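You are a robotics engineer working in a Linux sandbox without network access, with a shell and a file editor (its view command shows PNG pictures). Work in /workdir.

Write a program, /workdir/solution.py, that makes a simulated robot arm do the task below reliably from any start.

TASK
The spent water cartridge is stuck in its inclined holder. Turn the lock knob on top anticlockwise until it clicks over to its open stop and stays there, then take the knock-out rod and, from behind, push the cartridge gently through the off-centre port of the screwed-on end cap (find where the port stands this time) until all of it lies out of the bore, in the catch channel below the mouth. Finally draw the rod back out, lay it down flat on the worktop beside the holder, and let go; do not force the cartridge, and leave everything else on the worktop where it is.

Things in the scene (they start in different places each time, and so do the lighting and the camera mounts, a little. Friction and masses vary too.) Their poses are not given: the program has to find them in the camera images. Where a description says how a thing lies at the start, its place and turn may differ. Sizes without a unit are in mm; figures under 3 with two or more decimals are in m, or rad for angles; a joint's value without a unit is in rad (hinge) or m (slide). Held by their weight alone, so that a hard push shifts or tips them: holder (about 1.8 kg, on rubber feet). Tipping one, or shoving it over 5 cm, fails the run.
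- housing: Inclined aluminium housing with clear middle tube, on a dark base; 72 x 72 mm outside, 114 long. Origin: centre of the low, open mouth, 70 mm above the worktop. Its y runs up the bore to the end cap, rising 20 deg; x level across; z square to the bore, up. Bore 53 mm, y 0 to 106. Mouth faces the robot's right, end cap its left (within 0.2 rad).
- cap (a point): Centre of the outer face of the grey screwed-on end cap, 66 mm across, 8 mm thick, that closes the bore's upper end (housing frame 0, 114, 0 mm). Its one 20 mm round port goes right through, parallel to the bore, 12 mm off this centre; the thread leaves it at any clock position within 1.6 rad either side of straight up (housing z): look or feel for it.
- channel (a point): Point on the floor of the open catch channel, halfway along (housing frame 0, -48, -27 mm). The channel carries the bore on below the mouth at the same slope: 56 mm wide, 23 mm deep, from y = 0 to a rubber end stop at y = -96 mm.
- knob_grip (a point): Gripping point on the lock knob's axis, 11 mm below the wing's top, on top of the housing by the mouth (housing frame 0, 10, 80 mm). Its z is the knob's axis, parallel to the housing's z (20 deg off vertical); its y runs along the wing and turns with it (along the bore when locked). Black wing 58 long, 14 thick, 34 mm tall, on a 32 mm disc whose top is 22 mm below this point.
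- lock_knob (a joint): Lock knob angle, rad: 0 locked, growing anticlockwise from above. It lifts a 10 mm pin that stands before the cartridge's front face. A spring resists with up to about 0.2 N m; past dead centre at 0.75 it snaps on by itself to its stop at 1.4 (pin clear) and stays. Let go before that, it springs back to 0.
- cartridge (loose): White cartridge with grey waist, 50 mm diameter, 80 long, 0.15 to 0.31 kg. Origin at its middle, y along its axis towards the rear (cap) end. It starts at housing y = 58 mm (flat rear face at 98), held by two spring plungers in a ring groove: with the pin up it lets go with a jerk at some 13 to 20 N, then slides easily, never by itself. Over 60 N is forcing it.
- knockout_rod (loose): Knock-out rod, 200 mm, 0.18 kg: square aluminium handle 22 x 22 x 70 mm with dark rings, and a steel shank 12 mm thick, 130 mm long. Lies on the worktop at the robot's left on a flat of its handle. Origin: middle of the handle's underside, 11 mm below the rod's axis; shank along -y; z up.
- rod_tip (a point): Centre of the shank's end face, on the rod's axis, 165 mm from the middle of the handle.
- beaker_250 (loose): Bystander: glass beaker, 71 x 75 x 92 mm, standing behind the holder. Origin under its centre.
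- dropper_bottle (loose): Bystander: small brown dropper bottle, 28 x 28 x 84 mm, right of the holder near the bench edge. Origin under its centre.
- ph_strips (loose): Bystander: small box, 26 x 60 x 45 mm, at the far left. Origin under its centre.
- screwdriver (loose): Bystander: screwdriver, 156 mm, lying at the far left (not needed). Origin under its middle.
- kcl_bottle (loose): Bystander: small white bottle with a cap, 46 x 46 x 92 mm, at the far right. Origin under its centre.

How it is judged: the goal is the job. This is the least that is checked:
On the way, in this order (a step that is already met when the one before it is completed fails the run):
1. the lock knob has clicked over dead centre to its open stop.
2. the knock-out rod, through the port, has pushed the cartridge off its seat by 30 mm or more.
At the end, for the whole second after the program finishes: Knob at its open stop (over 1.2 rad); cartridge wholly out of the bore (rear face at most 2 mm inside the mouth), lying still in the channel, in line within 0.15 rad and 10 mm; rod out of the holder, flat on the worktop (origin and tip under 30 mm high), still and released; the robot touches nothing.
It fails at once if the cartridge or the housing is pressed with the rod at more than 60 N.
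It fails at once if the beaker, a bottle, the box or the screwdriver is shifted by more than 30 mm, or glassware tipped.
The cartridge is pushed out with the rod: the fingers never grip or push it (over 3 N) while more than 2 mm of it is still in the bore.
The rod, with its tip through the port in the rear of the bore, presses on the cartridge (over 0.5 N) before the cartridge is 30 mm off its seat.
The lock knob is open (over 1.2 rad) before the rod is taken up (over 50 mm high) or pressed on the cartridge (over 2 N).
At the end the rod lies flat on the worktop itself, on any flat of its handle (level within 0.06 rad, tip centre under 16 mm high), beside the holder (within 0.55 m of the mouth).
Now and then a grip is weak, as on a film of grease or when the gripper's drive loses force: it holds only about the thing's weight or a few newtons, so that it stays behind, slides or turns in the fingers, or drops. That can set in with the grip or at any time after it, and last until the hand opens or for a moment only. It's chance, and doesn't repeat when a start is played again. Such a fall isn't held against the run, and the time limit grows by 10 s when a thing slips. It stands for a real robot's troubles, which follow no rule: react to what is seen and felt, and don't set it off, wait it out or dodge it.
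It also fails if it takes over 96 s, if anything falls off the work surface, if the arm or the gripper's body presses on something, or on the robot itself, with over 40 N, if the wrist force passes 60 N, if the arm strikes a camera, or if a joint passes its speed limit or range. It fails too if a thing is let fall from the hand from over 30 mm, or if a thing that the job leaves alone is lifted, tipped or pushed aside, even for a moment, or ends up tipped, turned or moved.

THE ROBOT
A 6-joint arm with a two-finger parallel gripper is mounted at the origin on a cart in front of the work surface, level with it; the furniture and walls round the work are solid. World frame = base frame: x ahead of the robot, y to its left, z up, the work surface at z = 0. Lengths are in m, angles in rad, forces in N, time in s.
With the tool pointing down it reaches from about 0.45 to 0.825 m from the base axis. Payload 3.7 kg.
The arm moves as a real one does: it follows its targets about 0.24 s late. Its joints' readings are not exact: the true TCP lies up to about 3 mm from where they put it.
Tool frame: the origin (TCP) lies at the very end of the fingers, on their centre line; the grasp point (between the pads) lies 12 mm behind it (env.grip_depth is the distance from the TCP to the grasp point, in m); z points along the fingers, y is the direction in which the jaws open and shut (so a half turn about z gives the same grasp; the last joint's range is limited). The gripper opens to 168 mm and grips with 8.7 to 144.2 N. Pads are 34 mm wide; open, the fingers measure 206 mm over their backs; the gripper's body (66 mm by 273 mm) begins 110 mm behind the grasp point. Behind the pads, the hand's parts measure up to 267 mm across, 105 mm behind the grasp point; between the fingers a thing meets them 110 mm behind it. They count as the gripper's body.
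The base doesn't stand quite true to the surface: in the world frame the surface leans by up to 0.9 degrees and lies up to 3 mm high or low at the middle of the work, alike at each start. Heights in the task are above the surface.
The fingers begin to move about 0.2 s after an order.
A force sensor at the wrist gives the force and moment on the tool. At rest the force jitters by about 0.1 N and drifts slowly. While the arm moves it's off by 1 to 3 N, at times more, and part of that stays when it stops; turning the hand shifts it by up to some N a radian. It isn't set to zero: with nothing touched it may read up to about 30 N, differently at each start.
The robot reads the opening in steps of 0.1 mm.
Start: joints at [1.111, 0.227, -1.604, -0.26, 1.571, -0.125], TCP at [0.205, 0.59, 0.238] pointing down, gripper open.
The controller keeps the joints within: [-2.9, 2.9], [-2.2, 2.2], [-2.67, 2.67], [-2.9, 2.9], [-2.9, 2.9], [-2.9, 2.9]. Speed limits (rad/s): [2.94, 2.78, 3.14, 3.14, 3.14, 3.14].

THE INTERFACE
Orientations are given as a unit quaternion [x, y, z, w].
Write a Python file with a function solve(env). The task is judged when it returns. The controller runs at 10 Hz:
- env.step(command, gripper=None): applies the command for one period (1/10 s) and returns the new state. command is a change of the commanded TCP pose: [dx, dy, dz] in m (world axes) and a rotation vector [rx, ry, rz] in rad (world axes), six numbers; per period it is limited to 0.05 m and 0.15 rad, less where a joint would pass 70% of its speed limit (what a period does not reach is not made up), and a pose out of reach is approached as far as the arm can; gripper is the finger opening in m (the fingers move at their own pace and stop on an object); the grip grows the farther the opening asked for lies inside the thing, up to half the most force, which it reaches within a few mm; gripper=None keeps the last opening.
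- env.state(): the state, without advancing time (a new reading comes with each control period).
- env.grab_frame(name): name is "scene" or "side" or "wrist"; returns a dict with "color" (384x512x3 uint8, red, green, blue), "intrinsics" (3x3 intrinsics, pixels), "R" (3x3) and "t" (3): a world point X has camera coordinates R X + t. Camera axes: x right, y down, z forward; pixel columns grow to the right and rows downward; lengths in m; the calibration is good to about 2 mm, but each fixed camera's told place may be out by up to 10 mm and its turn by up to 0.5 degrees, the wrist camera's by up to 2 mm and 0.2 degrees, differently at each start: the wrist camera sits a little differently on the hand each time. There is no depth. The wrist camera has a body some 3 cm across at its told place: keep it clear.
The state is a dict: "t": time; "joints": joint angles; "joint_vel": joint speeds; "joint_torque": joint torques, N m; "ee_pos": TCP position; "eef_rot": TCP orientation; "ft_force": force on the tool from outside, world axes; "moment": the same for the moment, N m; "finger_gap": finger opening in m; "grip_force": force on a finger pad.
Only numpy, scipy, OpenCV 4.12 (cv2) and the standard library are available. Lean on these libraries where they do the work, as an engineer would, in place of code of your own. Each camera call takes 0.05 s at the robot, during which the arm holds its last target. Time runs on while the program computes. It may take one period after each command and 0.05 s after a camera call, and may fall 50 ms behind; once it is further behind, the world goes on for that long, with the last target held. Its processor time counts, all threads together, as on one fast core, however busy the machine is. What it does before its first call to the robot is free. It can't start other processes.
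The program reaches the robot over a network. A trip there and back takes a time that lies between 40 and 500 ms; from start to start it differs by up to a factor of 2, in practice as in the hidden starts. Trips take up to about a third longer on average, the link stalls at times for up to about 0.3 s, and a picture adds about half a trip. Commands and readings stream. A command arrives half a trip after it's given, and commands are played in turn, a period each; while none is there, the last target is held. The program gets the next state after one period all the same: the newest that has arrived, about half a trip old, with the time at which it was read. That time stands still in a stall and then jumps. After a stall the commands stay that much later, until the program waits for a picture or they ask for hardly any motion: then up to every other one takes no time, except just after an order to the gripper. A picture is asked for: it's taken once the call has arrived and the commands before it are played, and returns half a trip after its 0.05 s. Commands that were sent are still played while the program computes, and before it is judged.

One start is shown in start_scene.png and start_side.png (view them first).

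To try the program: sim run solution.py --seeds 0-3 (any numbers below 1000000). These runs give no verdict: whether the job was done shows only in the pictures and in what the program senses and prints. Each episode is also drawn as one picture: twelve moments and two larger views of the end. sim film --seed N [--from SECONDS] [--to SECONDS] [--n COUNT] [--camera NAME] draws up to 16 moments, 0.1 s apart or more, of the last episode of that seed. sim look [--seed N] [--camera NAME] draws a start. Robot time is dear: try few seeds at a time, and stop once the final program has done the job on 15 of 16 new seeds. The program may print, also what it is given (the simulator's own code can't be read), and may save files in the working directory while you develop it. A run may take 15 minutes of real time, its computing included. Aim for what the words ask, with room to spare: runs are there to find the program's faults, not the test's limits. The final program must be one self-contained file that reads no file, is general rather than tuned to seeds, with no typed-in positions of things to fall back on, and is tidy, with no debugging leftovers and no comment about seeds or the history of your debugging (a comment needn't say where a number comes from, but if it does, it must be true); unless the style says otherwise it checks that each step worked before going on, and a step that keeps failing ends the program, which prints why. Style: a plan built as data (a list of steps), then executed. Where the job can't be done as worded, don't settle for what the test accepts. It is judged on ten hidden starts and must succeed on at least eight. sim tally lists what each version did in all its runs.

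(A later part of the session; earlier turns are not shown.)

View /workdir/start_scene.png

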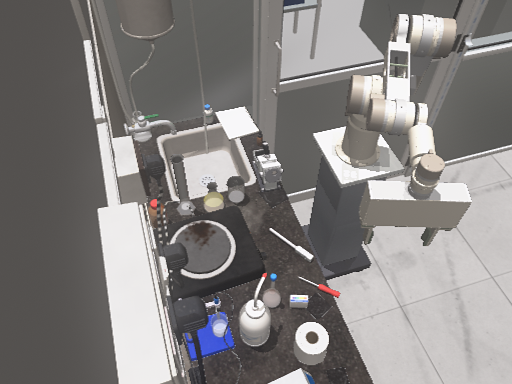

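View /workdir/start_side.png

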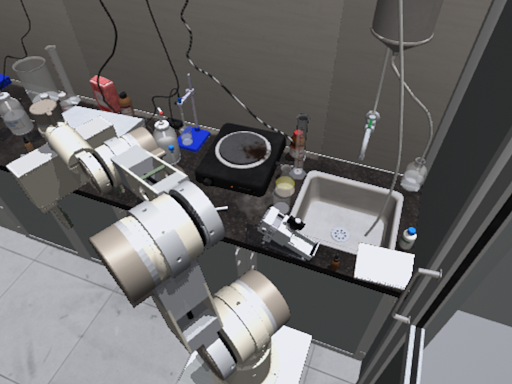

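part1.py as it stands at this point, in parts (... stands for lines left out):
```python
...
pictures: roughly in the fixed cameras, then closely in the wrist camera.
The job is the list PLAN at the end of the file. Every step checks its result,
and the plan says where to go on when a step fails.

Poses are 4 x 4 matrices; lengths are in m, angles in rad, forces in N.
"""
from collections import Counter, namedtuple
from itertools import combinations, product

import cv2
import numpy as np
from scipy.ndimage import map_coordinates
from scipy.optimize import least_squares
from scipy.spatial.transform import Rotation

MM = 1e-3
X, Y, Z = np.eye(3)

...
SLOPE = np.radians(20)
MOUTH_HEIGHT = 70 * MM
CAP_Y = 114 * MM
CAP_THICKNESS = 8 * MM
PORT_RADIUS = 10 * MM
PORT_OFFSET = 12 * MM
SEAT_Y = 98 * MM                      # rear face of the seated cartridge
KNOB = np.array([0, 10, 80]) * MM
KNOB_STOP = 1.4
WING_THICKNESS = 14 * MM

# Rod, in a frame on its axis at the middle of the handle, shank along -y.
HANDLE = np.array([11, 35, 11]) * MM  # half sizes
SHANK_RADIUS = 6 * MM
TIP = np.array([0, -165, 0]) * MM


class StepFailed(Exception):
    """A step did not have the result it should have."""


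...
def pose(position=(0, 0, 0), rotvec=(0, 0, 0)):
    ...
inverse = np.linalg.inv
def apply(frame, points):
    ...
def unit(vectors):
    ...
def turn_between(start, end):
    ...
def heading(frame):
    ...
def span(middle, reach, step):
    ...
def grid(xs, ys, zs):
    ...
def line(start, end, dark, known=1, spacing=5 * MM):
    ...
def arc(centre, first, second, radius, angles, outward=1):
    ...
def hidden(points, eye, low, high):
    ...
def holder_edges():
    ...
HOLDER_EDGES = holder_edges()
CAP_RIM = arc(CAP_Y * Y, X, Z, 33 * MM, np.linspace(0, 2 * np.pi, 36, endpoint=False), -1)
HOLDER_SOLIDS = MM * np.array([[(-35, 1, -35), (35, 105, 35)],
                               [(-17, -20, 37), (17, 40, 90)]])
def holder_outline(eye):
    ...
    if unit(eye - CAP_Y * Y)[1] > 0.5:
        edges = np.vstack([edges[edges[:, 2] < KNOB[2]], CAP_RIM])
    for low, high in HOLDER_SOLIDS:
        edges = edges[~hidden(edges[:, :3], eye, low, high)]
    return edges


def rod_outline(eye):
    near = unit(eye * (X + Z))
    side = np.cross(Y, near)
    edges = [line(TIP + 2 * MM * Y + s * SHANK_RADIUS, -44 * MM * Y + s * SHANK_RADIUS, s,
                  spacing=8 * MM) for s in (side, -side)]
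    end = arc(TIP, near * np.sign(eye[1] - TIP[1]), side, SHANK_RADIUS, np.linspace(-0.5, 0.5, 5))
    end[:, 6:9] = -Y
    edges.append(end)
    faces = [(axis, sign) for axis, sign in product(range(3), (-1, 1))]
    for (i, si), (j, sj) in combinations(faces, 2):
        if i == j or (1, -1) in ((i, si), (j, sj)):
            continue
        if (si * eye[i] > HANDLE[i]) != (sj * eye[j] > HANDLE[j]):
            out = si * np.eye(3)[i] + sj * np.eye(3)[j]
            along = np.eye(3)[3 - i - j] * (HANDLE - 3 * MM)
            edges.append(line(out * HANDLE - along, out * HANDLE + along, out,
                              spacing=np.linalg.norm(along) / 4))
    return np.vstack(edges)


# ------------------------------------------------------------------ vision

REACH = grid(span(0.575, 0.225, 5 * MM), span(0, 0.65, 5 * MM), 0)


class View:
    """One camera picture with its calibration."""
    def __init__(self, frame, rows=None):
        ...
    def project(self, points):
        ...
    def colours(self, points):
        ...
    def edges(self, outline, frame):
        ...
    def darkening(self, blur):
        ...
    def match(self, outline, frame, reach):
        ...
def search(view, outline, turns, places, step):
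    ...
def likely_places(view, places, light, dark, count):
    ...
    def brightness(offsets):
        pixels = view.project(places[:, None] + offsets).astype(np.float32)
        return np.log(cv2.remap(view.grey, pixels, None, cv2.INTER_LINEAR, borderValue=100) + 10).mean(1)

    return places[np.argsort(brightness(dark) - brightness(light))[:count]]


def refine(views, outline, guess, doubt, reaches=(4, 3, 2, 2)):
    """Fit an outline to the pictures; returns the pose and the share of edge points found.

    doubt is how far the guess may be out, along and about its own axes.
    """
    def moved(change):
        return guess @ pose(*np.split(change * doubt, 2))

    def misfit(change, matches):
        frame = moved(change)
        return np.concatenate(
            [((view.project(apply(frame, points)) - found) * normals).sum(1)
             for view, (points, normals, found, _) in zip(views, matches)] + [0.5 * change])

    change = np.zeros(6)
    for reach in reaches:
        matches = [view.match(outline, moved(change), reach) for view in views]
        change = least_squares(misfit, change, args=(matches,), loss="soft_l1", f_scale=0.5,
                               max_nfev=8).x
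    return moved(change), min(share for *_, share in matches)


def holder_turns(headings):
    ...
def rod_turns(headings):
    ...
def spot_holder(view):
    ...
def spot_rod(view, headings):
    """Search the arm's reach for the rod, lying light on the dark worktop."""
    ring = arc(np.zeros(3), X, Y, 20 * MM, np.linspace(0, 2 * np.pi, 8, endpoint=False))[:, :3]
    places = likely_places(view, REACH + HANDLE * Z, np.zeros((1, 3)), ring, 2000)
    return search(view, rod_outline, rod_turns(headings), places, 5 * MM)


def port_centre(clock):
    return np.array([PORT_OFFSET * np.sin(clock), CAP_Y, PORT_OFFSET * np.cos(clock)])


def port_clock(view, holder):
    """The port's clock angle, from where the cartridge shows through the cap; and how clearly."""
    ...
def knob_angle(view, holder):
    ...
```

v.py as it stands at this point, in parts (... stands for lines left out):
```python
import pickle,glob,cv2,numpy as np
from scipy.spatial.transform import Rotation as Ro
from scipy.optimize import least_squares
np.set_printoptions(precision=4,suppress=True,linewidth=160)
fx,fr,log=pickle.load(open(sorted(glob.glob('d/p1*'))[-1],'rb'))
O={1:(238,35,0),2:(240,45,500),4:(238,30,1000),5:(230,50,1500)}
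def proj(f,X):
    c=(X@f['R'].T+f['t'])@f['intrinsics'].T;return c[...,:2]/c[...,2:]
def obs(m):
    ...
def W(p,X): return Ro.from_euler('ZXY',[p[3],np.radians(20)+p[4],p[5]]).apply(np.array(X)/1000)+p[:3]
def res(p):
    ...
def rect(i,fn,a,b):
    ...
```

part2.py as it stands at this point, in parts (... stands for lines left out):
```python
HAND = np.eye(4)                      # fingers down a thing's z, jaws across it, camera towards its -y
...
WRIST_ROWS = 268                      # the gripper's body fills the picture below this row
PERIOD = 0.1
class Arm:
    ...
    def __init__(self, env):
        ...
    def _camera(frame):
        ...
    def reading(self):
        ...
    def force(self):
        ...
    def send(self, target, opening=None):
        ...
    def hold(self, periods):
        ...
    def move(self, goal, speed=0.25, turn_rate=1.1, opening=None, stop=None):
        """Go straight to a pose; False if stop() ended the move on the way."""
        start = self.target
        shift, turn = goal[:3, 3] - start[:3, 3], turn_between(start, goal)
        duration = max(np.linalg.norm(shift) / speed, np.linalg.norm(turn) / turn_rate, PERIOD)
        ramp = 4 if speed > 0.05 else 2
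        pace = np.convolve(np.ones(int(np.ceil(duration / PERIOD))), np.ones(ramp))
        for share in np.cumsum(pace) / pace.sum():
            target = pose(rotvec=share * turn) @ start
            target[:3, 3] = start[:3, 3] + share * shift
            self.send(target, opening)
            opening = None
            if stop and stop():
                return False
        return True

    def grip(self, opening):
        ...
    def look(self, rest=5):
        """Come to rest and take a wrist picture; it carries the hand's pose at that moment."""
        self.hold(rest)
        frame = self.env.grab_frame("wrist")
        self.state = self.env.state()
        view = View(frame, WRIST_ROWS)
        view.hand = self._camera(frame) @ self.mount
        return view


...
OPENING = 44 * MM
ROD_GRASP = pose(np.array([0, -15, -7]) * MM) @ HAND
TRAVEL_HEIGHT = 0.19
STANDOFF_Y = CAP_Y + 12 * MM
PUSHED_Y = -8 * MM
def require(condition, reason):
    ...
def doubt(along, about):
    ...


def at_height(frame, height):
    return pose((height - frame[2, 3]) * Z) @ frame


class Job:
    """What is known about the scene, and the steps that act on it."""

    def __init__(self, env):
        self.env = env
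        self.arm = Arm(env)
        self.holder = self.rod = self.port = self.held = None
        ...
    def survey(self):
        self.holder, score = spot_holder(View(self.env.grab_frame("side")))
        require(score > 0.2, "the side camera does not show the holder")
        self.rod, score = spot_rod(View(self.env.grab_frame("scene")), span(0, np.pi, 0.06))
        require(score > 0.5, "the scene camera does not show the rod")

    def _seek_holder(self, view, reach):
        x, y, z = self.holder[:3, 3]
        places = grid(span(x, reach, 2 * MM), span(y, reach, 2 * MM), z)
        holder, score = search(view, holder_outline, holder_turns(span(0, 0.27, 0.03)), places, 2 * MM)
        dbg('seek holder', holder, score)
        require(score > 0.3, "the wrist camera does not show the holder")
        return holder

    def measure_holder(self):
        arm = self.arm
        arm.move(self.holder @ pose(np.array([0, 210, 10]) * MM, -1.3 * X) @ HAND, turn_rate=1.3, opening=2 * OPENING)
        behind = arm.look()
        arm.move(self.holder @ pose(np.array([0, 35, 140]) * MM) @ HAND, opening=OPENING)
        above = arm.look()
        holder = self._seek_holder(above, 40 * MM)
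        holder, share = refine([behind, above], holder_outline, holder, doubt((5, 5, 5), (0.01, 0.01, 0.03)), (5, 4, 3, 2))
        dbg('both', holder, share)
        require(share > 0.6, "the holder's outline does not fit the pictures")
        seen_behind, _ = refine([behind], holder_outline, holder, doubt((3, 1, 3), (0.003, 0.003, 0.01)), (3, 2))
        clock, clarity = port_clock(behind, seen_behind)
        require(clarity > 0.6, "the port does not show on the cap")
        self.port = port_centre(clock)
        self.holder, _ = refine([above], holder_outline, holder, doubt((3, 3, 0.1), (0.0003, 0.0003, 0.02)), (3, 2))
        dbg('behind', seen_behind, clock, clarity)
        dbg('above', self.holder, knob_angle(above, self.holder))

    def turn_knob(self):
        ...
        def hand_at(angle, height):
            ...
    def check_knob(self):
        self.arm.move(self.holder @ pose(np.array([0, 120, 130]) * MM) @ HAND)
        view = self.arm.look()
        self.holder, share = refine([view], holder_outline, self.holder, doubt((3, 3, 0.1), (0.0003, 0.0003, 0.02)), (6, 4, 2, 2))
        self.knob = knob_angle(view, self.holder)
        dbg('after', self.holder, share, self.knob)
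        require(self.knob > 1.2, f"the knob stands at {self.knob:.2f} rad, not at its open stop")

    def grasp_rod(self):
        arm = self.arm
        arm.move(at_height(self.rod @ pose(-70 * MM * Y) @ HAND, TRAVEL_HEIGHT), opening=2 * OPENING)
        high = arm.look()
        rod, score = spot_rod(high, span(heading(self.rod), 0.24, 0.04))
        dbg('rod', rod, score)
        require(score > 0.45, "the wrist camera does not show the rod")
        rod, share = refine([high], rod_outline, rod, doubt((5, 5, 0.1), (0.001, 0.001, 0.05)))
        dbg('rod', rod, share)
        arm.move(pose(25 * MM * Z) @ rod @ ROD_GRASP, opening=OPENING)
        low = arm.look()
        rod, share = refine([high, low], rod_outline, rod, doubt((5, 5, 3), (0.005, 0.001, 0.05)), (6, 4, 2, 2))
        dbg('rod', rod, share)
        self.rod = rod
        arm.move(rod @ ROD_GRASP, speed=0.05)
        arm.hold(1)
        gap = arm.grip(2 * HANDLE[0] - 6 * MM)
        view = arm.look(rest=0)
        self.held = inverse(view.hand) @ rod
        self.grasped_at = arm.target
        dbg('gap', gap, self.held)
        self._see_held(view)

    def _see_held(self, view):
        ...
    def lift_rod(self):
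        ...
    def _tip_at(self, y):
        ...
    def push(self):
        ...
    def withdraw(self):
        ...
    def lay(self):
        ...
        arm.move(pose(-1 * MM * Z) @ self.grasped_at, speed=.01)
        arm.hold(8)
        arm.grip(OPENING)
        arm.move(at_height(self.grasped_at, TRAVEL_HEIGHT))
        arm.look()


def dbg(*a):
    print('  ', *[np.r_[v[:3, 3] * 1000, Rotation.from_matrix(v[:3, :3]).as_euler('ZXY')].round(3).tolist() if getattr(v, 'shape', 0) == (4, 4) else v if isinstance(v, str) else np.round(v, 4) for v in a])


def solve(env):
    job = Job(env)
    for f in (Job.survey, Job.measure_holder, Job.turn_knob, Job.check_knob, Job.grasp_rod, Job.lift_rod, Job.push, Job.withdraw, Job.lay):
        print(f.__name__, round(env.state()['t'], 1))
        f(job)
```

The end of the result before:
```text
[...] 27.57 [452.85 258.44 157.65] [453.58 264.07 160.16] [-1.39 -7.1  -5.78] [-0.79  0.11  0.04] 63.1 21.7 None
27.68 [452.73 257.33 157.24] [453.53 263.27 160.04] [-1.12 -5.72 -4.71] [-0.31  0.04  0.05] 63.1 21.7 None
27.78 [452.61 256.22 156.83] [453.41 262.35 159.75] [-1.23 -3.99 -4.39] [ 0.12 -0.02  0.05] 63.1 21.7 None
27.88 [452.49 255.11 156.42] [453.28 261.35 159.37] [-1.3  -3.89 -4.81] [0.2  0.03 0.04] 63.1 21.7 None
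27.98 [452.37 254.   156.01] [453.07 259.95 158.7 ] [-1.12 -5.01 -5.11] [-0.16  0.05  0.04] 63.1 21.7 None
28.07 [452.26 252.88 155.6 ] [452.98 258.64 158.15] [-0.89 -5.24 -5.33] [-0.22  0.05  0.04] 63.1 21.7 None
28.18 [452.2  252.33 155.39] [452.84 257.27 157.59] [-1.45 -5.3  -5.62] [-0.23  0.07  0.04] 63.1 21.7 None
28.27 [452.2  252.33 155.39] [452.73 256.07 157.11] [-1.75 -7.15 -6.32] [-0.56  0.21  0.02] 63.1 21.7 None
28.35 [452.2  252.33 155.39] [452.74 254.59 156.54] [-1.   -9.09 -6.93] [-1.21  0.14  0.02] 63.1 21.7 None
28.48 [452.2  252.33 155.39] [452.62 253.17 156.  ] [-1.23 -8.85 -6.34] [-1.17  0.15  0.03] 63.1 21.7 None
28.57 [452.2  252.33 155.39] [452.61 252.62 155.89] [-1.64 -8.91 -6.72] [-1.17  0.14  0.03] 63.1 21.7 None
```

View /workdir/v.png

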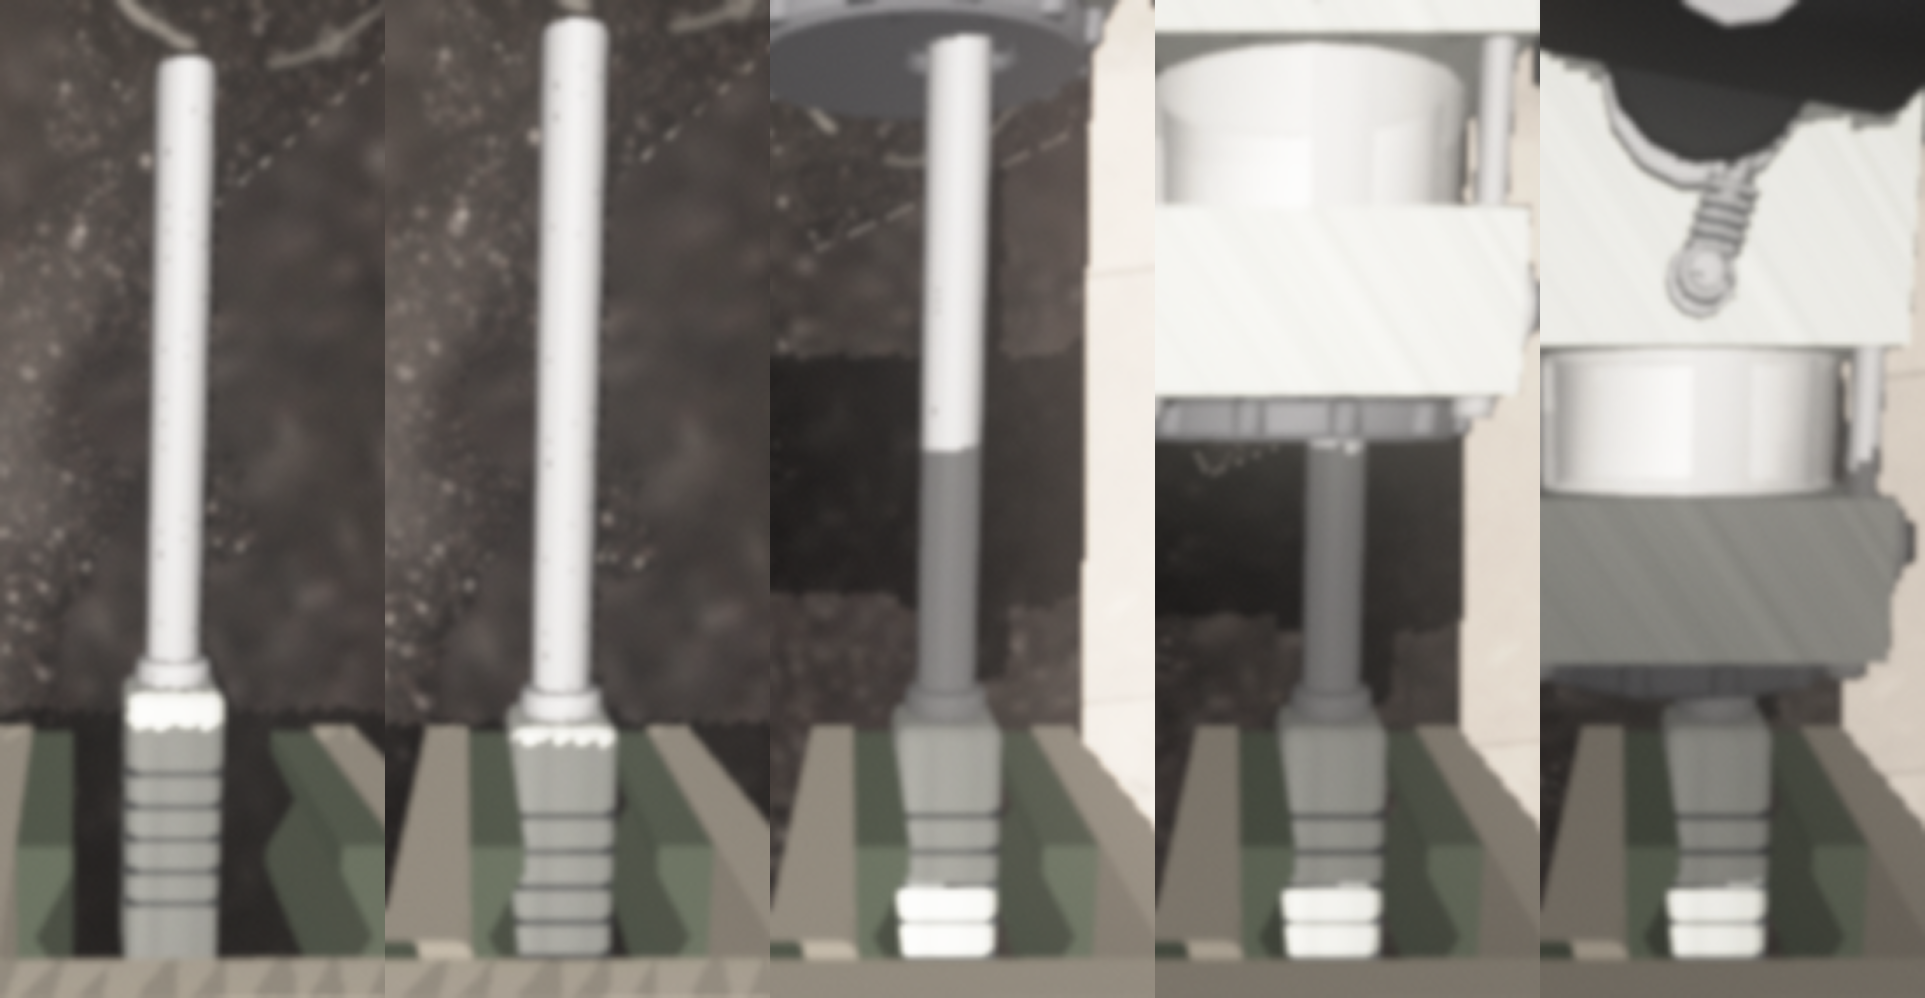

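```bash
cd /workdir; python3 - <<'E'
s=open('part1.py').read()
a=s.index('def rod_outline');b=s.index('# ------------------------------------------------------------------ vision')
s=s[:a]+'''def shank_outline(eye, start=TIP[1], known=1):
    """The shank's two sides, from a given y to the collar at the handle."""
    side = np.cross(Y, unit(eye * (X + Z)))
    return np.vstack([line((start + 2 * MM) * Y + s * SHANK_RADIUS, COLLAR_Y * Y + s * SHANK_RADIUS,
                           s, known, 8 * MM) for s in (side, -side)])


def tip_outline(eye):
    near = unit(eye * (X + Z))
    rim = arc(TIP, near * np.sign(eye[1] - TIP[1]), np.cross(Y, near), SHANK_RADIUS,
              np.linspace(-0.5, 0.5, 5))
    rim[:, 6:9] = -Y
    return rim


def handle_outline(eye):
    """Edges between a seen and an unseen face, except at the shank's end."""
    edges = []
    for (i, si), (j, sj) in combinations(product(range(3), (-1, 1)), 2):
        if i == j or (1, -1) in ((i, si), (j, sj)):
            continue
        if (si * eye[i] > HANDLE[i]) != (sj * eye[j] > HANDLE[j]):
            out = si * np.eye(3)[i] + sj * np.eye(3)[j]
            along = np.eye(3)[3 - i - j] * (HANDLE - 3 * MM)
            edges.append(line(out * HANDLE - along, out * HANDLE + along, out,
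                              spacing=np.linalg.norm(along) / 4))
    return np.vstack(edges)


def free_end_outline(eye):
    return np.vstack([shank_outline(eye), tip_outline(eye)])


def rod_outline(eye):
    return np.vstack([free_end_outline(eye), handle_outline(eye)])


def stub_outline(eye, depth):
    """What shows of a rod whose tip is some depth inside the port."""
    start = min(TIP[1] + depth + 10 * MM, COLLAR_Y - 4 * MM)
    return np.vstack([shank_outline(eye, start), handle_outline(eye)])


'''+s[b:]
s=s.replace("TIP = np.array([0, -165, 0]) * MM","COLLAR_Y = -44 * MM\nTIP = np.array([0, -165, 0]) * MM")
s=s.replace("from itertools","from contextlib import contextmanager\nfrom functools import partial\nfrom itertools")
s=s.replace("import map_coordinates","import grey_closing, map_coordinates").replace("from scipy.spatial","from scipy.signal import find_peaks\nfrom scipy.spatial")
s=s.replace('''def span(''','''def turn_about(point, rotvec):
    return pose(point, rotvec) @ pose(-point)


def span(''')
s+='''
def first_ring(view, rod):
    """The y at which the handle's foremost dark ring shows; infinite if none does."""
    ys = np.arange(-34, 8, 0.25) * MM
    points = grid(span(0, 4 * MM, MM), ys, HANDLE[2])
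    light = view.colours(apply(rod, points)).reshape(len(ys), -1).mean(1) + 1
    rings, _ = find_peaks(1 - light / grey_closing(light, 16), height=0.06)
    return ys[rings[0]] if len(rings) else np.inf

'''
open('part1.py','w').write(s)
E
cat > part2.py <<'E'

# ------------------------------------------------------------------- robot

HAND = np.eye(4)                      # fingers down a thing's z, jaws across it, camera towards its -y
HAND[:3, :3] = np.column_stack([-Y, -X, -Z])
WRIST_ROWS = 268                      # the gripper's body fills the picture below this row
WRIST_RANGE = 2.88
SHOULDER_OFFSET = 78 * MM             # of the arm's plane from the base axis
PERIOD = 0.1
YIELD_RATE = 0.012 * MM               # per N and period; low enough for a slow network
YIELD_ABOVE = 3.0


def wrist_angle(hand):
    """The last joint's angle for a hand that points down."""
    x, y = hand[:2, 3]
    base = np.arctan2(y, x) - np.arcsin(SHOULDER_OFFSET / np.hypot(x, y))
    return (base - np.arctan2(hand[1, 0], hand[0, 0]) + np.pi) % (2 * np.pi) - np.pi


def camera_pose(frame):
    return inverse(np.r_[np.c_[frame["R"], frame["t"]], [[0, 0, 0, 1]]])


class Arm:
    """Smooth straight moves, gripping and wrist pictures."""

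    def __init__(self, env):
        self.env = env
        self.state = env.state()
        self.target = self.reading()
        self.mount = inverse(camera_pose(env.grab_frame("wrist"))) @ self.target
        self.soft_axes = np.zeros((3, 3))
        self.free_force = self.force
        self.given = np.zeros(3)

    def reading(self):
        return pose(self.state["ee_pos"], Rotation.from_quat(self.state["eef_rot"]).as_rotvec())

    @property
    def force(self):
        return np.array(self.state["ft_force"])

    @property
    def gap(self):
        return self.state["finger_gap"]

    @property
    def load(self):
        """The force on the tool that has arisen since the last tare."""
        return self.force - self.free_force

    def tare(self):
        self.free_force = self.force

    @contextmanager
    def yielding(self, *axes):
        """Let the hand drift off its path along the given axes, away from loads."""
        self.soft_axes = sum(np.outer(axis, axis) for axis in axes)
        try:
            yield
        finally:
            self.target = pose(self.given) @ self.target
            self.soft_axes, self.given = np.zeros((3, 3)), np.zeros(3)

    def send(self, target, opening=None):
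        load = self.soft_axes @ self.load
        give = YIELD_RATE * max(np.linalg.norm(load) - YIELD_ABOVE, 0) * unit(load)
        shift = target[:3, 3] - self.target[:3, 3] + give
        self.state = self.env.step(np.r_[shift, turn_between(self.target, target)], gripper=opening)
        self.target = target
        self.given += give

    def hold(self, periods):
        for _ in range(periods):
            self.send(self.target)

    def move(self, goal, speed=0.25, turn_rate=1.1, opening=None, stop=None):
        """Go straight to a pose; False if stop() ended the move on the way."""
        start = self.target
        shift, turn = goal[:3, 3] - start[:3, 3], turn_between(start, goal)
        duration = max(np.linalg.norm(shift) / speed, np.linalg.norm(turn) / turn_rate, PERIOD)
        ramp = 4 if speed > 0.1 else 2
        pace = np.convolve(np.ones(int(np.ceil(duration / PERIOD))), np.ones(ramp))
        for share in np.cumsum(pace) / pace.sum():
            target = pose(rotvec=share * turn) @ start
            target[:3, 3] = start[:3, 3] + share * shift
            self.send(target, opening)
            opening = None
            if stop and stop():
                return False
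        return True

    def travel(self, goal, **options):
        """A move that turns the hand the long way round where the last joint needs it."""
        turn = wrist_angle(self.target) - wrist_angle(goal)
        if abs(turn) > 2.5:
            self.move(turn_about(self.target[:3, 3], turn / 2 * Z) @ self.target)
        return self.move(goal, **options)

    def grip(self, opening):
        """Order an opening and wait until the fingers have reached it or stopped on something."""
        before = self.gap
        self.send(self.target, opening)
        for _ in range(25):
            last = self.state
            self.hold(1)
            still = self.state["t"] > last["t"] and abs(self.gap - last["finger_gap"]) < 0.3 * MM
            if abs(self.gap - opening) < MM or (still and abs(self.gap - before) > 2 * MM):
                break

    def look(self, rest=5):
        """Come to rest and take a wrist picture; it carries the hand's pose at that moment."""
        self.hold(rest)
        frame = self.env.grab_frame("wrist")
        self.state = self.env.state()
        view = View(frame, WRIST_ROWS)
        view.hand = camera_pose(frame) @ self.mount
        fell_short = (np.linalg.norm((view.hand - self.target)[:3, 3]) > 8 * MM
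                      or np.linalg.norm(turn_between(view.hand, self.target)) > 0.03)
        if fell_short and np.abs(self.state["joint_vel"]).max() < 0.02:
            dbg('RESYNC', view.hand, self.target)
            self.target = view.hand       # the controller does not make up what it could not reach
        return view


# ------------------------------------------------------------------- steps

OPENING = 42 * MM
WIDE_OPENING = 90 * MM                # fingers out of the camera's way
KNOB_GRIP = WING_THICKNESS - 0.7 * MM
FIRM_GRIP = 2 * HANDLE[0] - 6 * MM
LIGHT_GRIP = 2 * HANDLE[0] - 1 * MM
ROD_GRASP = pose(np.array([0, -17, -7]) * MM) @ HAND      # near the rod's centre of mass
STUB_GRASP = pose(np.array([0, -10, -10]) * MM) @ HAND    # clear of the cap
PAD_CENTRE = -9 * MM * Z              # what a slipping rod turns about, in the tool frame
TRAVEL_HEIGHT = 0.19

# Places of the rod's tip along the bore.
CLEAR_Y = CAP_Y + 30 * MM
READY_Y = CAP_Y + 7 * MM
ENTERED_Y = CAP_Y - 5 * MM
UNSEATED_Y = SEAT_Y - 14 * MM
PUSHED_Y = -8 * MM

AIM_OFFSETS = MM * np.array([(0, 0, 0), (0, 0, 4), (0, 0, -4), (4, 0, 0), (-4, 0, 0)])
BLOCKED_FORCE = 3.0
PUSH_LIMIT = 32.0
SLIDE_LIMIT = 5 * MM


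def require(condition, reason):
    if not condition:
        raise StepFailed(reason)


def doubt(along_mm, about):
    return np.r_[np.multiply(along_mm, MM), about]


def at_height(frame, height):
    return pose((height - frame[2, 3]) * Z) @ frame


def levelled(rod):
    return pose(rod[:3, 3], heading(rod) * Z)


class Job:
    """What is known about the scene, and the steps that act on it."""

    def __init__(self, env):
        self.env = env
        self.arm = Arm(env)
        self.holder = None            # housing frame
        self.port = None              # centre of the port, in the housing frame
        self.knob = 0.0
        self.rod = None               # where the rod was last seen or let go
        self.rest = None              # where the rod is to be laid down
        self.held = None              # the rod in the tool frame
        self.ring = None              # where the handle's first ring showed at the grasp
        self.slide = 0.0              # how far the rod has slid back in the fingers since
        self.rod_in_port = False
        self.cartridge_out = False

    # Holder and knob

    def survey(self):
        self.holder, score = spot_holder(View(self.env.grab_frame("side")))
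        dbg('side', self.holder, score)
        require(score > 0.2, "the side camera does not show the holder")
        self._survey_rod()

    def _survey_rod(self):
        rod, score = spot_rod(View(self.env.grab_frame("scene")), span(0, np.pi, 0.06))
        dbg('scene', rod, score)
        require(score > 0.5, "the scene camera does not show the rod")
        self.rod = rod

    def measure_holder(self):
        arm = self.arm
        arm.move(self.holder @ pose(np.array([0, 210, 10]) * MM, -1.3 * X) @ HAND,
                 opening=WIDE_OPENING)
        behind = arm.look()
        arm.move(self.holder @ pose(np.array([0, 45, 140]) * MM) @ HAND)
        above = arm.look()

        x, y = self.holder[:2, 3]
        places = grid(span(x, 40 * MM, 2 * MM), span(y, 40 * MM, 2 * MM), MOUTH_HEIGHT)
        holder, score = search(above, holder_outline, holder_turns(span(0, 0.27, 0.03)), places, 2 * MM)
        require(score > 0.3, "the wrist camera does not show the holder")
        holder, share = refine([behind, above], holder_outline, holder,
                               doubt((5, 5, 5), (0.01, 0.01, 0.03)))
        dbg('both', holder, score, share)
        require(share > 0.6, "the holder's outline does not fit the pictures")
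        self.holder = holder
        self._track_holder(above)

        from_behind, _ = refine([behind], holder_outline, holder, doubt((3, 1, 3), (0, 0, 0.01)))
        clock, clarity = port_clock(behind, from_behind)
        dbg('port', clock, clarity)
        require(clarity > 0.5, "the port does not show on the cap")
        self.port = port_centre(clock)

    def _track_holder(self, view):
        """Correct the holder's place from a picture taken square above it."""
        self.holder, _ = refine([view], holder_outline, self.holder, doubt((3, 3, 0), (0, 0, 0.02)))
        dbg('holder', self.holder, _)

    def turn_knob(self):
        arm = self.arm

        def hand_at(angle, height):
            return self.holder @ pose(KNOB + height * Z, angle * Z) @ HAND

        gripping, clicked_over = -14 * MM, KNOB_STOP - 0.2
        arm.move(hand_at(self.knob, 30 * MM), opening=OPENING)
        arm.move(hand_at(self.knob, gripping), speed=0.07)
        arm.hold(4)
        arm.tare()
        with arm.yielding(X, Y, Z):
            arm.grip(KNOB_GRIP)
            if abs(arm.gap - WING_THICKNESS) < 5 * MM:
                arm.move(hand_at(clicked_over, gripping), turn_rate=0.5)
                arm.hold(2)
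        arm.grip(OPENING)
        arm.move(arm.target @ pose(-55 * MM * Z), speed=0.15)

    def check_knob(self):
        self.arm.move(self.holder @ pose(np.array([0, 110, 125]) * MM) @ HAND)
        view = self.arm.look()
        self._track_holder(view)
        self.knob = knob_angle(view, self.holder)
        dbg('knob', self.knob)
        require(self.knob > 1.2, f"the knob stands at {self.knob:.2f} rad, not at its open stop")

    # Taking up the rod

    def find_rod(self):
        """Measure the rod from above, on the worktop or left hanging in the port."""
        if not self._look_for_rod():
            self._survey_rod()
            require(self._look_for_rod(), "the wrist camera does not show the rod")

    def _look_for_rod(self):
        height = TRAVEL_HEIGHT + (50 * MM if self.rod_in_port else 0)
        self.arm.travel(at_height(levelled(self.rod) @ pose(-55 * MM * Y) @ HAND, height),
                        opening=WIDE_OPENING)
        view = self.arm.look()
        rod, score = spot_rod(view, span(0, np.pi, 0.04))
        outline = rod_outline
        dbg('flat', rod, score)
        if self.rod_in_port:
            stub, stub_score, depth = spot_stub(view, self.holder @ pose(self.port))
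            dbg('stub', stub, stub_score, depth)
            if stub_score > score:
                rod, score, outline = stub, stub_score, partial(stub_outline, depth=depth)
        if score < 0.45:
            return False
        self.rod_in_port = outline is not rod_outline
        self.rod, _ = refine([view], outline, rod, doubt((5, 5, 0), (0, 0, 0.05)))
        self.sighting = view, outline
        return True

    def grasp_rod(self):
        arm = self.arm
        far, outline = self.sighting
        grasp = STUB_GRASP if self.rod_in_port else ROD_GRASP
        hover = self.rod @ pose(32 * MM * Z) @ grasp
        require(abs(wrist_angle(hover)) < WRIST_RANGE, "the hand cannot turn to the way the rod lies")
        from_cap = hover[:3, 3] - apply(self.holder, CAP_Y * Y)
        require(self.rod_in_port or from_cap[1] > 50 * MM, "the handle lies too near the holder")
        if np.linalg.norm(turn_between(arm.target, hover)) > 0.4 or np.linalg.norm((hover - arm.target)[:2, 3]) > 0.07:
            arm.travel(at_height(hover, arm.target[2, 3]))
        arm.move(hover, opening=OPENING)
        near = arm.look()
        tilt = 0.1 if self.rod_in_port else 0.003
        self.rod, share = refine([far, near], outline, self.rod, doubt((5, 5, 3), (tilt, 0, 0.05)))
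        dbg('rod', self.rod, share)
        require(share > 0.4, "the rod's outline does not fit the pictures")
        if self.rest is None:
            self.rest = self._resting_place()

        arm.move(self.rod @ grasp, speed=0.05)
        arm.hold(2)
        arm.grip(FIRM_GRIP)
        view = arm.look(rest=0)
        require(self._holding(), "the fingers did not close on the handle")
        rod, _ = refine([view], shank_outline, self.rod, doubt((3, 0, 0), (0, 0, 0.02)))
        self.held = inverse(view.hand) @ rod
        self.ring, self.slide = first_ring(view, rod), 0.0
        dbg('held', self.held[:3, 3], apply(self.held, TIP), self.ring)

    def _resting_place(self):
        """Where the rod lay at the start, which is known to be free; nearer the holder if far."""
        away = (self.rod - self.holder)[:3, 3] * (X + Y)
        return pose(-max(np.linalg.norm(away) - 0.44, 0) * unit(away)) @ self.rod

    def _holding(self):
        return abs(self.arm.gap - 2 * HANDLE[0]) < 2 * MM

    def _lost(self):
        return self.arm.gap < SHANK_RADIUS

    def _check_grip(self, view):
        """See that the rod has neither dropped, nor slid or turned in the fingers."""
        require(self._holding(), "the handle has slipped out of the fingers")
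        rod = view.hand @ self.held
        if np.isfinite(self.ring):
            slide = first_ring(view, rod) - self.ring
            dbg('slide', slide, self.arm.load, self.arm.state['grip_force'])
            require(abs(slide) < SLIDE_LIMIT, "the rod has slid in the fingers")
            self.slide = slide
        if not self.rod_in_port:
            seen, share = refine([view], partial(shank_outline, known=0), rod,
                                 doubt((0.2, 0, 0), (0.05, 0, 0)), reaches=(3, 2))
            droop = np.linalg.norm(apply(seen, TIP) - apply(rod, TIP))
            dbg('droop', droop, share)
            require(share > 0.5 and droop < 8 * MM, "the rod has turned in the fingers")

    def lift_rod(self):
        arm = self.arm
        if self.rod_in_port:
            self._ease_out()
            return
        arm.move(pose(18 * MM * Z) @ arm.target, speed=0.08)
        self._check_grip(arm.look(rest=3))
        require(arm.move(at_height(arm.target, TRAVEL_HEIGHT), stop=self._lost), "the rod has dropped")

    def _ease_out(self):
        """Swing a rod that hangs in the port into line with the bore, and draw it out."""
        arm = self.arm
        port = apply(self.holder, self.port)
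        rod = arm.target @ self.held
        depth = np.linalg.norm(apply(rod, TIP) - port)
        swing = turn_about(port, turn_between(rod, self.holder) / 2)
        with arm.yielding(X, Y, Z):
            arm.move(pose(2 * MM * Z) @ swing @ arm.target, speed=0.04)
            arm.move(self._tip_at(CAP_Y - depth), speed=0.04)
        self.withdraw_rod()

    # Pushing

    def _tip_at(self, y, offset=np.zeros(3)):
        """The hand's pose that holds the rod in line with the port, its tip at a housing y."""
        tip = self.port * (X + Z) + (y - self.slide) * Y + offset
        return self.holder @ pose(tip - TIP) @ inverse(self.held)

    def _resistance(self):
        return self.arm.load @ self.holder[:3, 1]

    def enter_port(self):
        """Put the tip just into the port; if it meets the cap, feel for the port round about."""
        arm = self.arm
        require(arm.travel(self._tip_at(CLEAR_Y), stop=self._lost), "the rod has dropped")
        arm.move(self._tip_at(READY_Y), speed=0.05)
        self._check_grip(arm.look())
        arm.tare()
        for offset in AIM_OFFSETS:
            arm.move(self._tip_at(READY_Y, offset), speed=0.03)
            self.rod_in_port = True
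            arm.move(self._tip_at(ENTERED_Y, offset), speed=0.02)
            self._check_grip(arm.look())
            if self._resistance() < BLOCKED_FORCE:
                self.port = self.port + offset
                return
            arm.move(self._tip_at(READY_Y, offset), speed=0.04)
        raise StepFailed("the tip keeps meeting the cap")

    def _push_to(self, y, speed):
        arm = self.arm
        with arm.yielding(self.holder[:3, 0], self.holder[:3, 2]):
            arrived = arm.move(self._tip_at(y), speed,
                               stop=lambda: self._resistance() > PUSH_LIMIT or not self._holding())
            self.port = self.port + arm.given @ self.holder[:3, :3]
        require(arrived or not self._holding(), "the cartridge does not yield to a gentle push")
        view = arm.look()
        self._check_grip(view)
        return view

    def unseat_cartridge(self):
        self._push_to(UNSEATED_Y, speed=0.012)
        require(self._resistance() < PUSH_LIMIT / 2, "the cartridge has not left its seat")

    def push_cartridge_out(self):
        """Push until the tip, and so the cartridge's rear face, is seen to be past the mouth."""
        for _ in range(2):
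            view = self._push_to(PUSHED_Y, speed=0.035)
            seen, _ = refine([view], holder_outline, self.holder, doubt((3, 5, 3), (0, 0, 0.02)),
                             reaches=(12, 6, 3, 2))
            tip = apply(inverse(seen) @ view.hand @ self.held, TIP + self.slide * Y)
            dbg('tip', tip, self.port, seen)
            if tip[1] < PUSHED_Y / 2:
                self.cartridge_out = True
                return
            self.holder = self.holder @ pose((PUSHED_Y - tip[1]) * Y)
        raise StepFailed("the tip has not come out of the mouth")

    # Putting the rod away

    def withdraw_rod(self):
        arm = self.arm
        bore = self.holder[:3, 1]
        way = (self._tip_at(CLEAR_Y) - arm.target)[:3, 3] @ bore
        with arm.yielding(self.holder[:3, 0], self.holder[:3, 2]):
            arm.move(pose(way * bore) @ arm.target, speed=0.08, stop=self._lost)
        arm.look(rest=3)
        require(not self._lost(), "the rod has stayed behind or dropped")
        self.rod_in_port = False

    def lay_rod_down(self):
        arm = self.arm
        view = arm.look(rest=2)
        require(not self._lost(), "the rod has dropped")
        rod, droop = spot_held_rod(view, view.hand @ self.held, apply(view.hand, PAD_CENTRE))
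        dbg('lay', rod, droop)
        down = self.rest @ inverse(self.held)
        grip = LIGHT_GRIP if self._holding() else arm.gap - MM
        if droop < 0.1:
            arm.travel(at_height(down, arm.target[2, 3]), stop=self._lost)
        elif arm.target[2, 3] > down[2, 3] + 50 * MM:
            self._lower_tip_first(apply(inverse(view.hand) @ rod, TIP), down, grip)
        require(arm.move(pose(8 * MM * Z) @ down, speed=0.12, opening=grip, stop=self._lost),
                "the rod has dropped")
        arm.hold(4)
        arm.tare()
        with arm.yielding(Z):
            arm.move(pose(-MM * Z) @ down, speed=0.01)
            arm.hold(2)

    def _lower_tip_first(self, tip, down, grip):
        """Stand a drooping rod on its tip and lower the handle about it, in a light grip."""
        arm = self.arm
        foot = apply(self.rest, TIP + 50 * MM * Y)
        hand = pose(rotvec=turn_between(arm.target, down) * Z) @ arm.target
        hand = pose(foot - apply(hand, tip)) @ hand
        arm.travel(at_height(hand, max(arm.target[2, 3], hand[2, 3] + 15 * MM)), speed=0.12)
        arm.hold(3)
        arm.tare()
        pitch = np.arcsin(unit(hand[:3, 3] - foot)[2])
        with arm.yielding(Z):
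            arm.move(hand, speed=0.05, opening=grip, stop=self._lost)
            for share in np.linspace(0.2, 0.8, 4):
                angle = pitch * (1 - share)
                goal = pose(rotvec=share * turn_between(hand, down)) @ hand
                goal[:3, 3] = foot + np.linalg.norm(tip) * (np.cos(angle) * self.rest[:3, 1]
                                                            + np.sin(angle) * Z)
                arm.move(goal, speed=0.1, stop=self._lost)

    def let_go(self):
        arm = self.arm
        if self.held is not None:
            self.rod, self.held = arm.target @ self.held, None
        arm.grip(OPENING)
        arm.move(arm.target @ pose(-30 * MM * Z), speed=0.1)
        arm.move(at_height(arm.target, max(arm.target[2, 3], TRAVEL_HEIGHT)))

    def check_job(self):
        require(self.cartridge_out, "the cartridge is still in the bore")
        require(not self.rod_in_port, "the rod still hangs in the port")


# -------------------------------------------------------------------- plan

def always(job):
    return True


def cartridge_in(job):
    return not job.cartridge_out


def rod_in_port(job):
    return job.rod_in_port


Step = namedtuple("Step", "name action on_failure needed", defaults=[always])

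# After a slip the plan skips ahead to put the rod down and open the hand;
# the last step then sends it back to take the rod up afresh.
PLAN = [
    Step("survey", Job.survey, "survey"),
    Step("measure holder", Job.measure_holder, "measure holder"),
    Step("turn knob", Job.turn_knob, "check knob"),
    Step("check knob", Job.check_knob, "turn knob"),
    Step("find rod", Job.find_rod, "find rod"),
    Step("grasp rod", Job.grasp_rod, "let go"),
    Step("lift rod", Job.lift_rod, "withdraw rod"),
    Step("enter port", Job.enter_port, "withdraw rod", cartridge_in),
    Step("unseat cartridge", Job.unseat_cartridge, "withdraw rod", cartridge_in),
    Step("push cartridge out", Job.push_cartridge_out, "withdraw rod", cartridge_in),
    Step("withdraw rod", Job.withdraw_rod, "let go", rod_in_port),
    Step("lay rod down", Job.lay_rod_down, "let go"),
    Step("let go", Job.let_go, "let go"),
    Step("see rod at rest", Job.find_rod, "see rod at rest"),
    Step("check job", Job.check_job, "grasp rod"),
]
MOST_FAILURES = 3


def solve(env):
    job = Job(env)
    names = [step.name for step in PLAN]
    failures = Counter()
    index = 0
    while index < len(PLAN):
        step = PLAN[index]
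        index += 1
        if not step.needed(job):
            continue
        dbg('==', step.name, env.state()['t'])
        try:
            step.action(job)
        except StepFailed as reason:
            failures[step.name] += 1
            if failures[step.name] >= MOST_FAILURES:
                print(f"Giving up: '{step.name}' keeps failing: {reason}.")
                return
            print(f"'{step.name}' failed: {reason}; going on with '{step.on_failure}'.")
            index = names.index(step.on_failure)
    print("Done: knob open, cartridge pushed out, rod on the worktop.")
E
python3 - <<'E'
s=open('part1.py').read()
s=s.replace('''def port_centre''','''def spot_stub(view, port):
    """Search for the rod hanging in the port; returns its pose, the score and its depth."""
    swings = [pose(rotvec=heading(port) * Z + aside * Z) @ pose(rotvec=(SLOPE - sag) * X)
              for sag, aside in product(np.arange(0, 0.7, 0.06), span(0, 0.24, 0.04))]
    places = apply(port, grid(span(0, 4, 2), span(0, 2, 2), -3) * MM)
    found = [(*search(view, partial(stub_outline, depth=depth),
                      [swing @ pose(-TIP - depth * Y) for swing in swings], places, 2 * MM), depth)
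             for depth in np.arange(10, 131, 6) * MM]
    return max(found, key=lambda candidate: candidate[1])


def spot_held_rod(view, rod, pivot):
    """Search for a rod that may have slid and drooped in the fingers; returns its pose and droop."""
    turns = [pose(-pivot) @ turn_about(pivot, droop * rod[:3, 0]) @ rod @ pose(slide * Y)
             for droop, slide in product(np.arange(0, 1.6, 0.03), [0])]
    found, _ = search(view, free_end_outline, turns, pivot[None], 1.5 * MM)
    return found, np.linalg.norm(turn_between(rod, found))


def port_centre''').replace("reaches=(4, 3, 2, 2)","reaches=(6, 4, 2, 2)")
open('part1.py','w').write(s)
w=open('wrap.py').read()
w='''
def dbg(*a):
    print('  ', *[np.r_[(v[:3, 3] * 1000).round(1), Rotation.from_matrix(v[:3, :3]).as_euler('ZXY')].round(3).tolist() if getattr(v, 'shape', 0) == (4, 4) else v if isinstance(v, str) else np.round(v, 4) for v in a])
np.set_printoptions(suppress=True)
'''+w
open('wrap.py','w').write(w)
E
cat > probe.py <<'E'

def probe(self):
    arm=self.arm;c=self._tip_at(CAP_Y-7*MM);arm.move(c,.02);arm.hold(6);out=[]
    for d in (Z,-Z,X,-X):
        m0=np.array(arm.state['moment']);p0=arm.reading()[:3,3];w=self.holder[:3,:3]@d
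        arm.move(pose(w*9*MM)@c,.003,stop=lambda:np.linalg.norm(arm.state['moment']-m0)>.2)
        out.append((arm.reading()[:3,3]-c[:3,3])@w*1000);arm.move(c,.02);arm.hold(9)
    print('PROBE',np.round(out,1),'centre z %.1f x %.1f'%((out[0]-out[1])/2,(out[2]-out[3])/2),'rest',((arm.reading()-c)[:3,3]@self.holder[:3,:3]*1000).round(1))
PLAN.insert(8,Step('probe',probe,'probe'))
E
cat part1.py part2.py probe.py wrap.py > dev.py; sim run dev.py --seeds 2-5
```

```text
seed 2: ran (61.32 s, 0.82 s of it while the program computed)
  peaks (forces smoothed over 0.04 s; joint_speed as a share of its limit): {'wrist_N': 22.74, 'joint_speed': 0.49}
  printed:
    LOG 04722
       == survey 0.2417
       side [455.0, 45.0, 70.0, -0.15, 0.349, -0.0] 0.3858
       scene [457.1, 365.8, 11.0, 0.36, 0.0, 0.0] 0.7824
       == measure holder 0.9083
       both [441.0, 30.6, 70.7, -0.181, 0.36, -0.006] 0.6666 0.6583
       holder [440.5, 30.6, 70.7, -0.171, 0.36, -0.009] 0.9241
       port 1.08 0.912
       == turn knob 7.175
       == check knob 13.9583
       holder [440.5, 30.8, 70.7, -0.171, 0.36, -0.009] 0.7434
       knob 1.38
       == find rod 16.1
       flat [454.7, 344.9, 11.0, 0.4, 0.0, 0.0] 0.8171
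       == grasp rod 18.4583
       rod [458.4, 346.1, 14.1, 0.376, 0.001, 0.0] 0.7463
       held [-0.0167  0.0015 -0.006 ] [ 0.1483  0.0022 -0.0058] inf
       == lift rod 22.075
       droop 0.0007 1.0
       == enter port 24.0
       droop 0.005 1.0
       == probe 28.0
    PROBE [5.3 3.6 5.2 3.8] centre z 0.8 x 0.7 rest [0.1 0.6 0.3]
       == unseat cartridge 42.4
       == push cartridge out 45.2583
       tip [ 0.0101 -0.0075  0.0043] [0.0106 0.114  0.0057] [441.1, 30.3, 72.6, -0.17, 0.36, -0.01]
       == withdraw rod 48.8583
       == lay rod down 51.5333
       lay [500.1, 312.1, 185.6, -0.172, 0.359, -0.009] 0.0
       == let go 56.1917
       == see rod at rest 58.375
       flat [459.7, 344.9, 11.0, 0.4, 0.0, 0.0] 0.8107
       == check job 59.9583
    Done: knob open, cartridge pushed out, rod on the worktop.
seed 3: ran (62.51 s, 1.23 s of it while the program computed)
  peaks (forces smoothed over 0.04 s; joint_speed as a share of its limit): {'wrist_N': 17.19, 'joint_speed': 0.4}
  printed:
    LOG 57706
       == survey 0.225
       side [445.0, 0.0, 70.0, 0.05, 0.349, 0.0] 0.4085
       scene [425.0, 450.0, 11.0, -0.0, 0.0, 0.0] 0.7635
       == measure holder 1.0667
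       both [435.0, -0.5, 70.2, 0.027, 0.349, -0.009] 0.6077 0.9178
       holder [434.4, -0.6, 70.2, 0.037, 0.349, -0.013] 0.9521
       port 0.54 0.8022
       == turn knob 7.25
       == check knob 14.1167
       holder [433.6, -0.5, 70.2, 0.024, 0.349, -0.008] 0.6579
       knob 1.42
       == find rod 16.3333
       flat [417.4, 454.9, 11.0, 0.04, 0.0, 0.0] 0.7856
       == grasp rod 19.1333
       rod [421.0, 455.0, 16.7, 0.013, 0.002, 0.0] 0.7612
       held [-0.0164  0.0012 -0.0061] [ 0.1486  0.0012 -0.006 ] -0.0155
       == lift rod 22.9917
       slide 0.0 [-0.1236  0.3902 -0.9032] 72.0389
       droop 0.0013 1.0
       == enter port 25.0417
       slide inf [-0.4151  0.3671 -1.2967] 72.0389
    'enter port' failed: the rod has slid in the fingers; going on with 'withdraw rod'.
       == lay rod down 27.475
       lay [433.7, 265.2, 178.2, 0.024, 0.348, -0.008] 0.0
       == let go 32.2333
       == see rod at rest 34.3833
       flat [425.0, 440.0, 11.0, -0.0, 0.0, 0.0] 0.7908
       == check job 36.1417
    'check job' failed: the cartridge is still in the bore; going on with 'grasp rod'.
       == grasp rod 36.1417
       rod [422.3, 439.9, 16.6, 0.011, 0.002, 0.0] 0.7463
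       held [-0.0164  0.0012 -0.0061] [ 0.1486  0.0011 -0.006 ] -0.0155
       == lift rod 39.9
       slide 0.0 [-0.2039 -0.081   0.356 ] 72.0402
       droop 0.0012 1.0
       == enter port 41.9
       slide inf [0.0749 0.023  0.2527] 72.0409
    'enter port' failed: the rod has slid in the fingers; going on with 'withdraw rod'.
       == lay rod down 44.3417
       lay [433.7, 265.1, 178.7, 0.024, 0.378, -0.008] 0.03
       == let go 49.05
       == see rod at rest 51.25
       flat [425.0, 440.0, 11.0, -0.0, 0.0, 0.0] 0.7956
       == check job 52.825
    'check job' failed: the cartridge is still in the bore; going on with 'grasp rod'.
       == grasp rod 52.825
       rod [422.5, 440.0, 16.5, 0.01, 0.002, 0.0] 0.7463
       held [-0.0164  0.0013 -0.006 ] [ 0.1486  0.0011 -0.0059] -0.0155
       == lift rod 56.65
       slide 0.0 [ 0.3716  0.093  -0.0602] 72.0414
       droop 0.001 1.0
       == enter port 58.6667
       slide inf [0.2296 0.2729 0.3132] 72.0424
    Giving up: 'enter port' keeps failing: the rod has slid in the fingers.
seed 4: ran (66.12 s, 1.33 s of it while the program computed)
  peaks (forces smoothed over 0.04 s; joint_speed as a share of its limit): {'wrist_N': 7.68, 'joint_speed': 0.4}
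  printed:
    LOG 43148
       == survey 0.2167
       side [430.0, -10.0, 70.0, 0.05, 0.349, 0.0] 0.3789
       scene [503.9, 354.9, 11.0, -0.06, 0.0, 0.0] 0.8041
       == measure holder 1.0833
       both [434.1, -13.5, 69.6, 0.056, 0.356, -0.013] 0.6751 0.959
       holder [433.5, -13.5, 69.6, 0.068, 0.356, -0.017] 0.9865
       port -0.7 0.9021
       == turn knob 7.175
       == check knob 13.8833
       holder [434.2, -13.5, 69.6, 0.068, 0.356, -0.017] 0.7303
       knob 1.42
       == find rod 16.1417
       flat [515.2, 364.8, 11.0, -0.08, 0.0, 0.0] 0.8101
       == grasp rod 18.7333
       rod [513.2, 365.3, 14.4, -0.068, 0.003, -0.0] 0.7463
       held [-0.0164  0.001  -0.006 ] [ 0.1486  0.0012 -0.0059] -0.0155
       == lift rod 22.4333
       slide 0.0 [ 0.0103  0.1825 -1.9775] 72.0562
       droop 0.0042 1.0
       == enter port 24.4333
       slide 0.008 [-0.1239  0.1438 -1.5908] 72.0575
    'enter port' failed: the rod has slid in the fingers; going on with 'withdraw rod'.
       == lay rod down 26.7583
       lay [408.5, 249.3, 182.4, 0.074, 0.624, -0.019] 0.27
       == let go 34.6
       == see rod at rest 36.675
       flat [512.6, 364.9, 11.0, -0.04, 0.0, 0.0] 0.8168
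       == check job 38.2833
    'check job' failed: the cartridge is still in the bore; going on with 'grasp rod'.
       == grasp rod 38.2833
       rod [513.7, 366.0, 14.5, -0.067, 0.002, -0.0] 0.7463
       held [-0.0164  0.001  -0.006 ] [ 0.1486  0.0012 -0.0059] -0.016
       == lift rod 42.0167
       slide 0.0 [-0.0027  0.5019  0.3534] 72.0529
       droop 0.0047 1.0
       == enter port 44.025
       slide inf [-0.555   0.2512  0.9647] 72.0526
    'enter port' failed: the rod has slid in the fingers; going on with 'withdraw rod'.
       == lay rod down 46.3417
       lay [408.5, 250.6, 178.6, 0.069, 0.384, -0.017] 0.03
       == let go 51.1167
       == see rod at rest 53.225
       flat [512.6, 364.9, 11.0, -0.04, 0.0, 0.0] 0.8183
       == check job 54.8083
    'check job' failed: the cartridge is still in the bore; going on with 'grasp rod'.
       == grasp rod 54.8083
       rod [513.8, 366.0, 14.6, -0.067, 0.002, -0.0] 0.7463
       held [-0.0164  0.0009 -0.006 ] [ 0.1486  0.0012 -0.0059] -0.016
       == lift rod 58.5917
       slide 0.0 [ 0.8088 -0.4077  0.5208] 72.0565
       droop 0.0048 1.0
       == enter port 60.6083
       slide 0.0 [ 0.3614 -0.9305  1.2783] 72.057
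       droop 0.0046 1.0
       slide inf [ 0.1538  0.2916 -0.0362] 72.0554
    Giving up: 'enter port' keeps failing: the rod has slid in the fingers.
seed 5: stopped at 55.62 s: the force at the wrist passed 60 N (55.62 s, 0.62 s of it while the program computed)
  peaks (forces smoothed over 0.04 s; joint_speed as a share of its limit): {'wrist_N': 60.11, 'joint_speed': 0.46}
  printed:
    LOG 28560
       == survey 0.1167
       side [435.0, 25.0, 70.0, 0.1, 0.349, 0.0] 0.4512
       scene [528.4, 300.8, 11.0, -0.54, 0.0, 0.0] 0.7862
       == measure holder 0.9333
       both [430.5, 17.0, 70.4, 0.052, 0.349, -0.012] 0.6457 0.9384
       holder [430.1, 16.9, 70.4, 0.061, 0.349, -0.016] 0.9384
       port -1.2 0.8783
       == turn knob 6.875
       == check knob 13.4583
       holder [430.4, 17.0, 70.4, 0.062, 0.349, -0.016] 0.75
       knob 1.4
       == find rod 15.6417
       flat [525.0, 317.7, 11.0, -0.48, 0.0, 0.0] 0.8349
       == grasp rod 17.7333
       rod [523.7, 315.7, 13.0, -0.502, 0.001, 0.0] 0.7612
       held [-0.0162  0.0017 -0.006 ] [ 0.1488  0.0026 -0.0059] -0.0145
       == lift rod 21.175
       slide 0.0 [-1.1075  0.4109 -0.8447] 24.7595
       droop 0.0038 1.0
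       == enter port 23.1417
       slide -0.0023 [-0.2056 -0.2457 -1.2079] 72.0996
       droop 0.0005 1.0
       slide -0.0023 [-0.2323  0.1698  0.1179] 72.0992
       == probe 27.1167
    PROBE [1.5 7.5 2.4 2.5] centre z -3.0 x -0.1 rest [0.2 0.4 0.3]
       == unseat cartridge 39.8917
       slide -0.0023 [-0.4171 -0.0509  0.0645] 72.0995
       == push cartridge out 42.775
       slide -0.0023 [-0.3241  0.0299  0.2302] 72.1001
       tip [-0.0112 -0.0079  0.0032] [-0.0112  0.114   0.0043] [430.7, 17.0, 72.2, 0.06, 0.349, -0.015]
       == withdraw rod 46.35
       == lay rod down 48.8917
       lay [401.6, 305.3, 186.0, 0.067, 0.648, -0.018] 0.3
seed 2 drawn, picture: /workdir/pics/film_7_2.png
seed 3 drawn, picture: /workdir/pics/film_7_3.png
seed 4 drawn, picture: /workdir/pics/film_7_4.png
seed 5 drawn, picture: /workdir/pics/film_7_5.png
4 run
```

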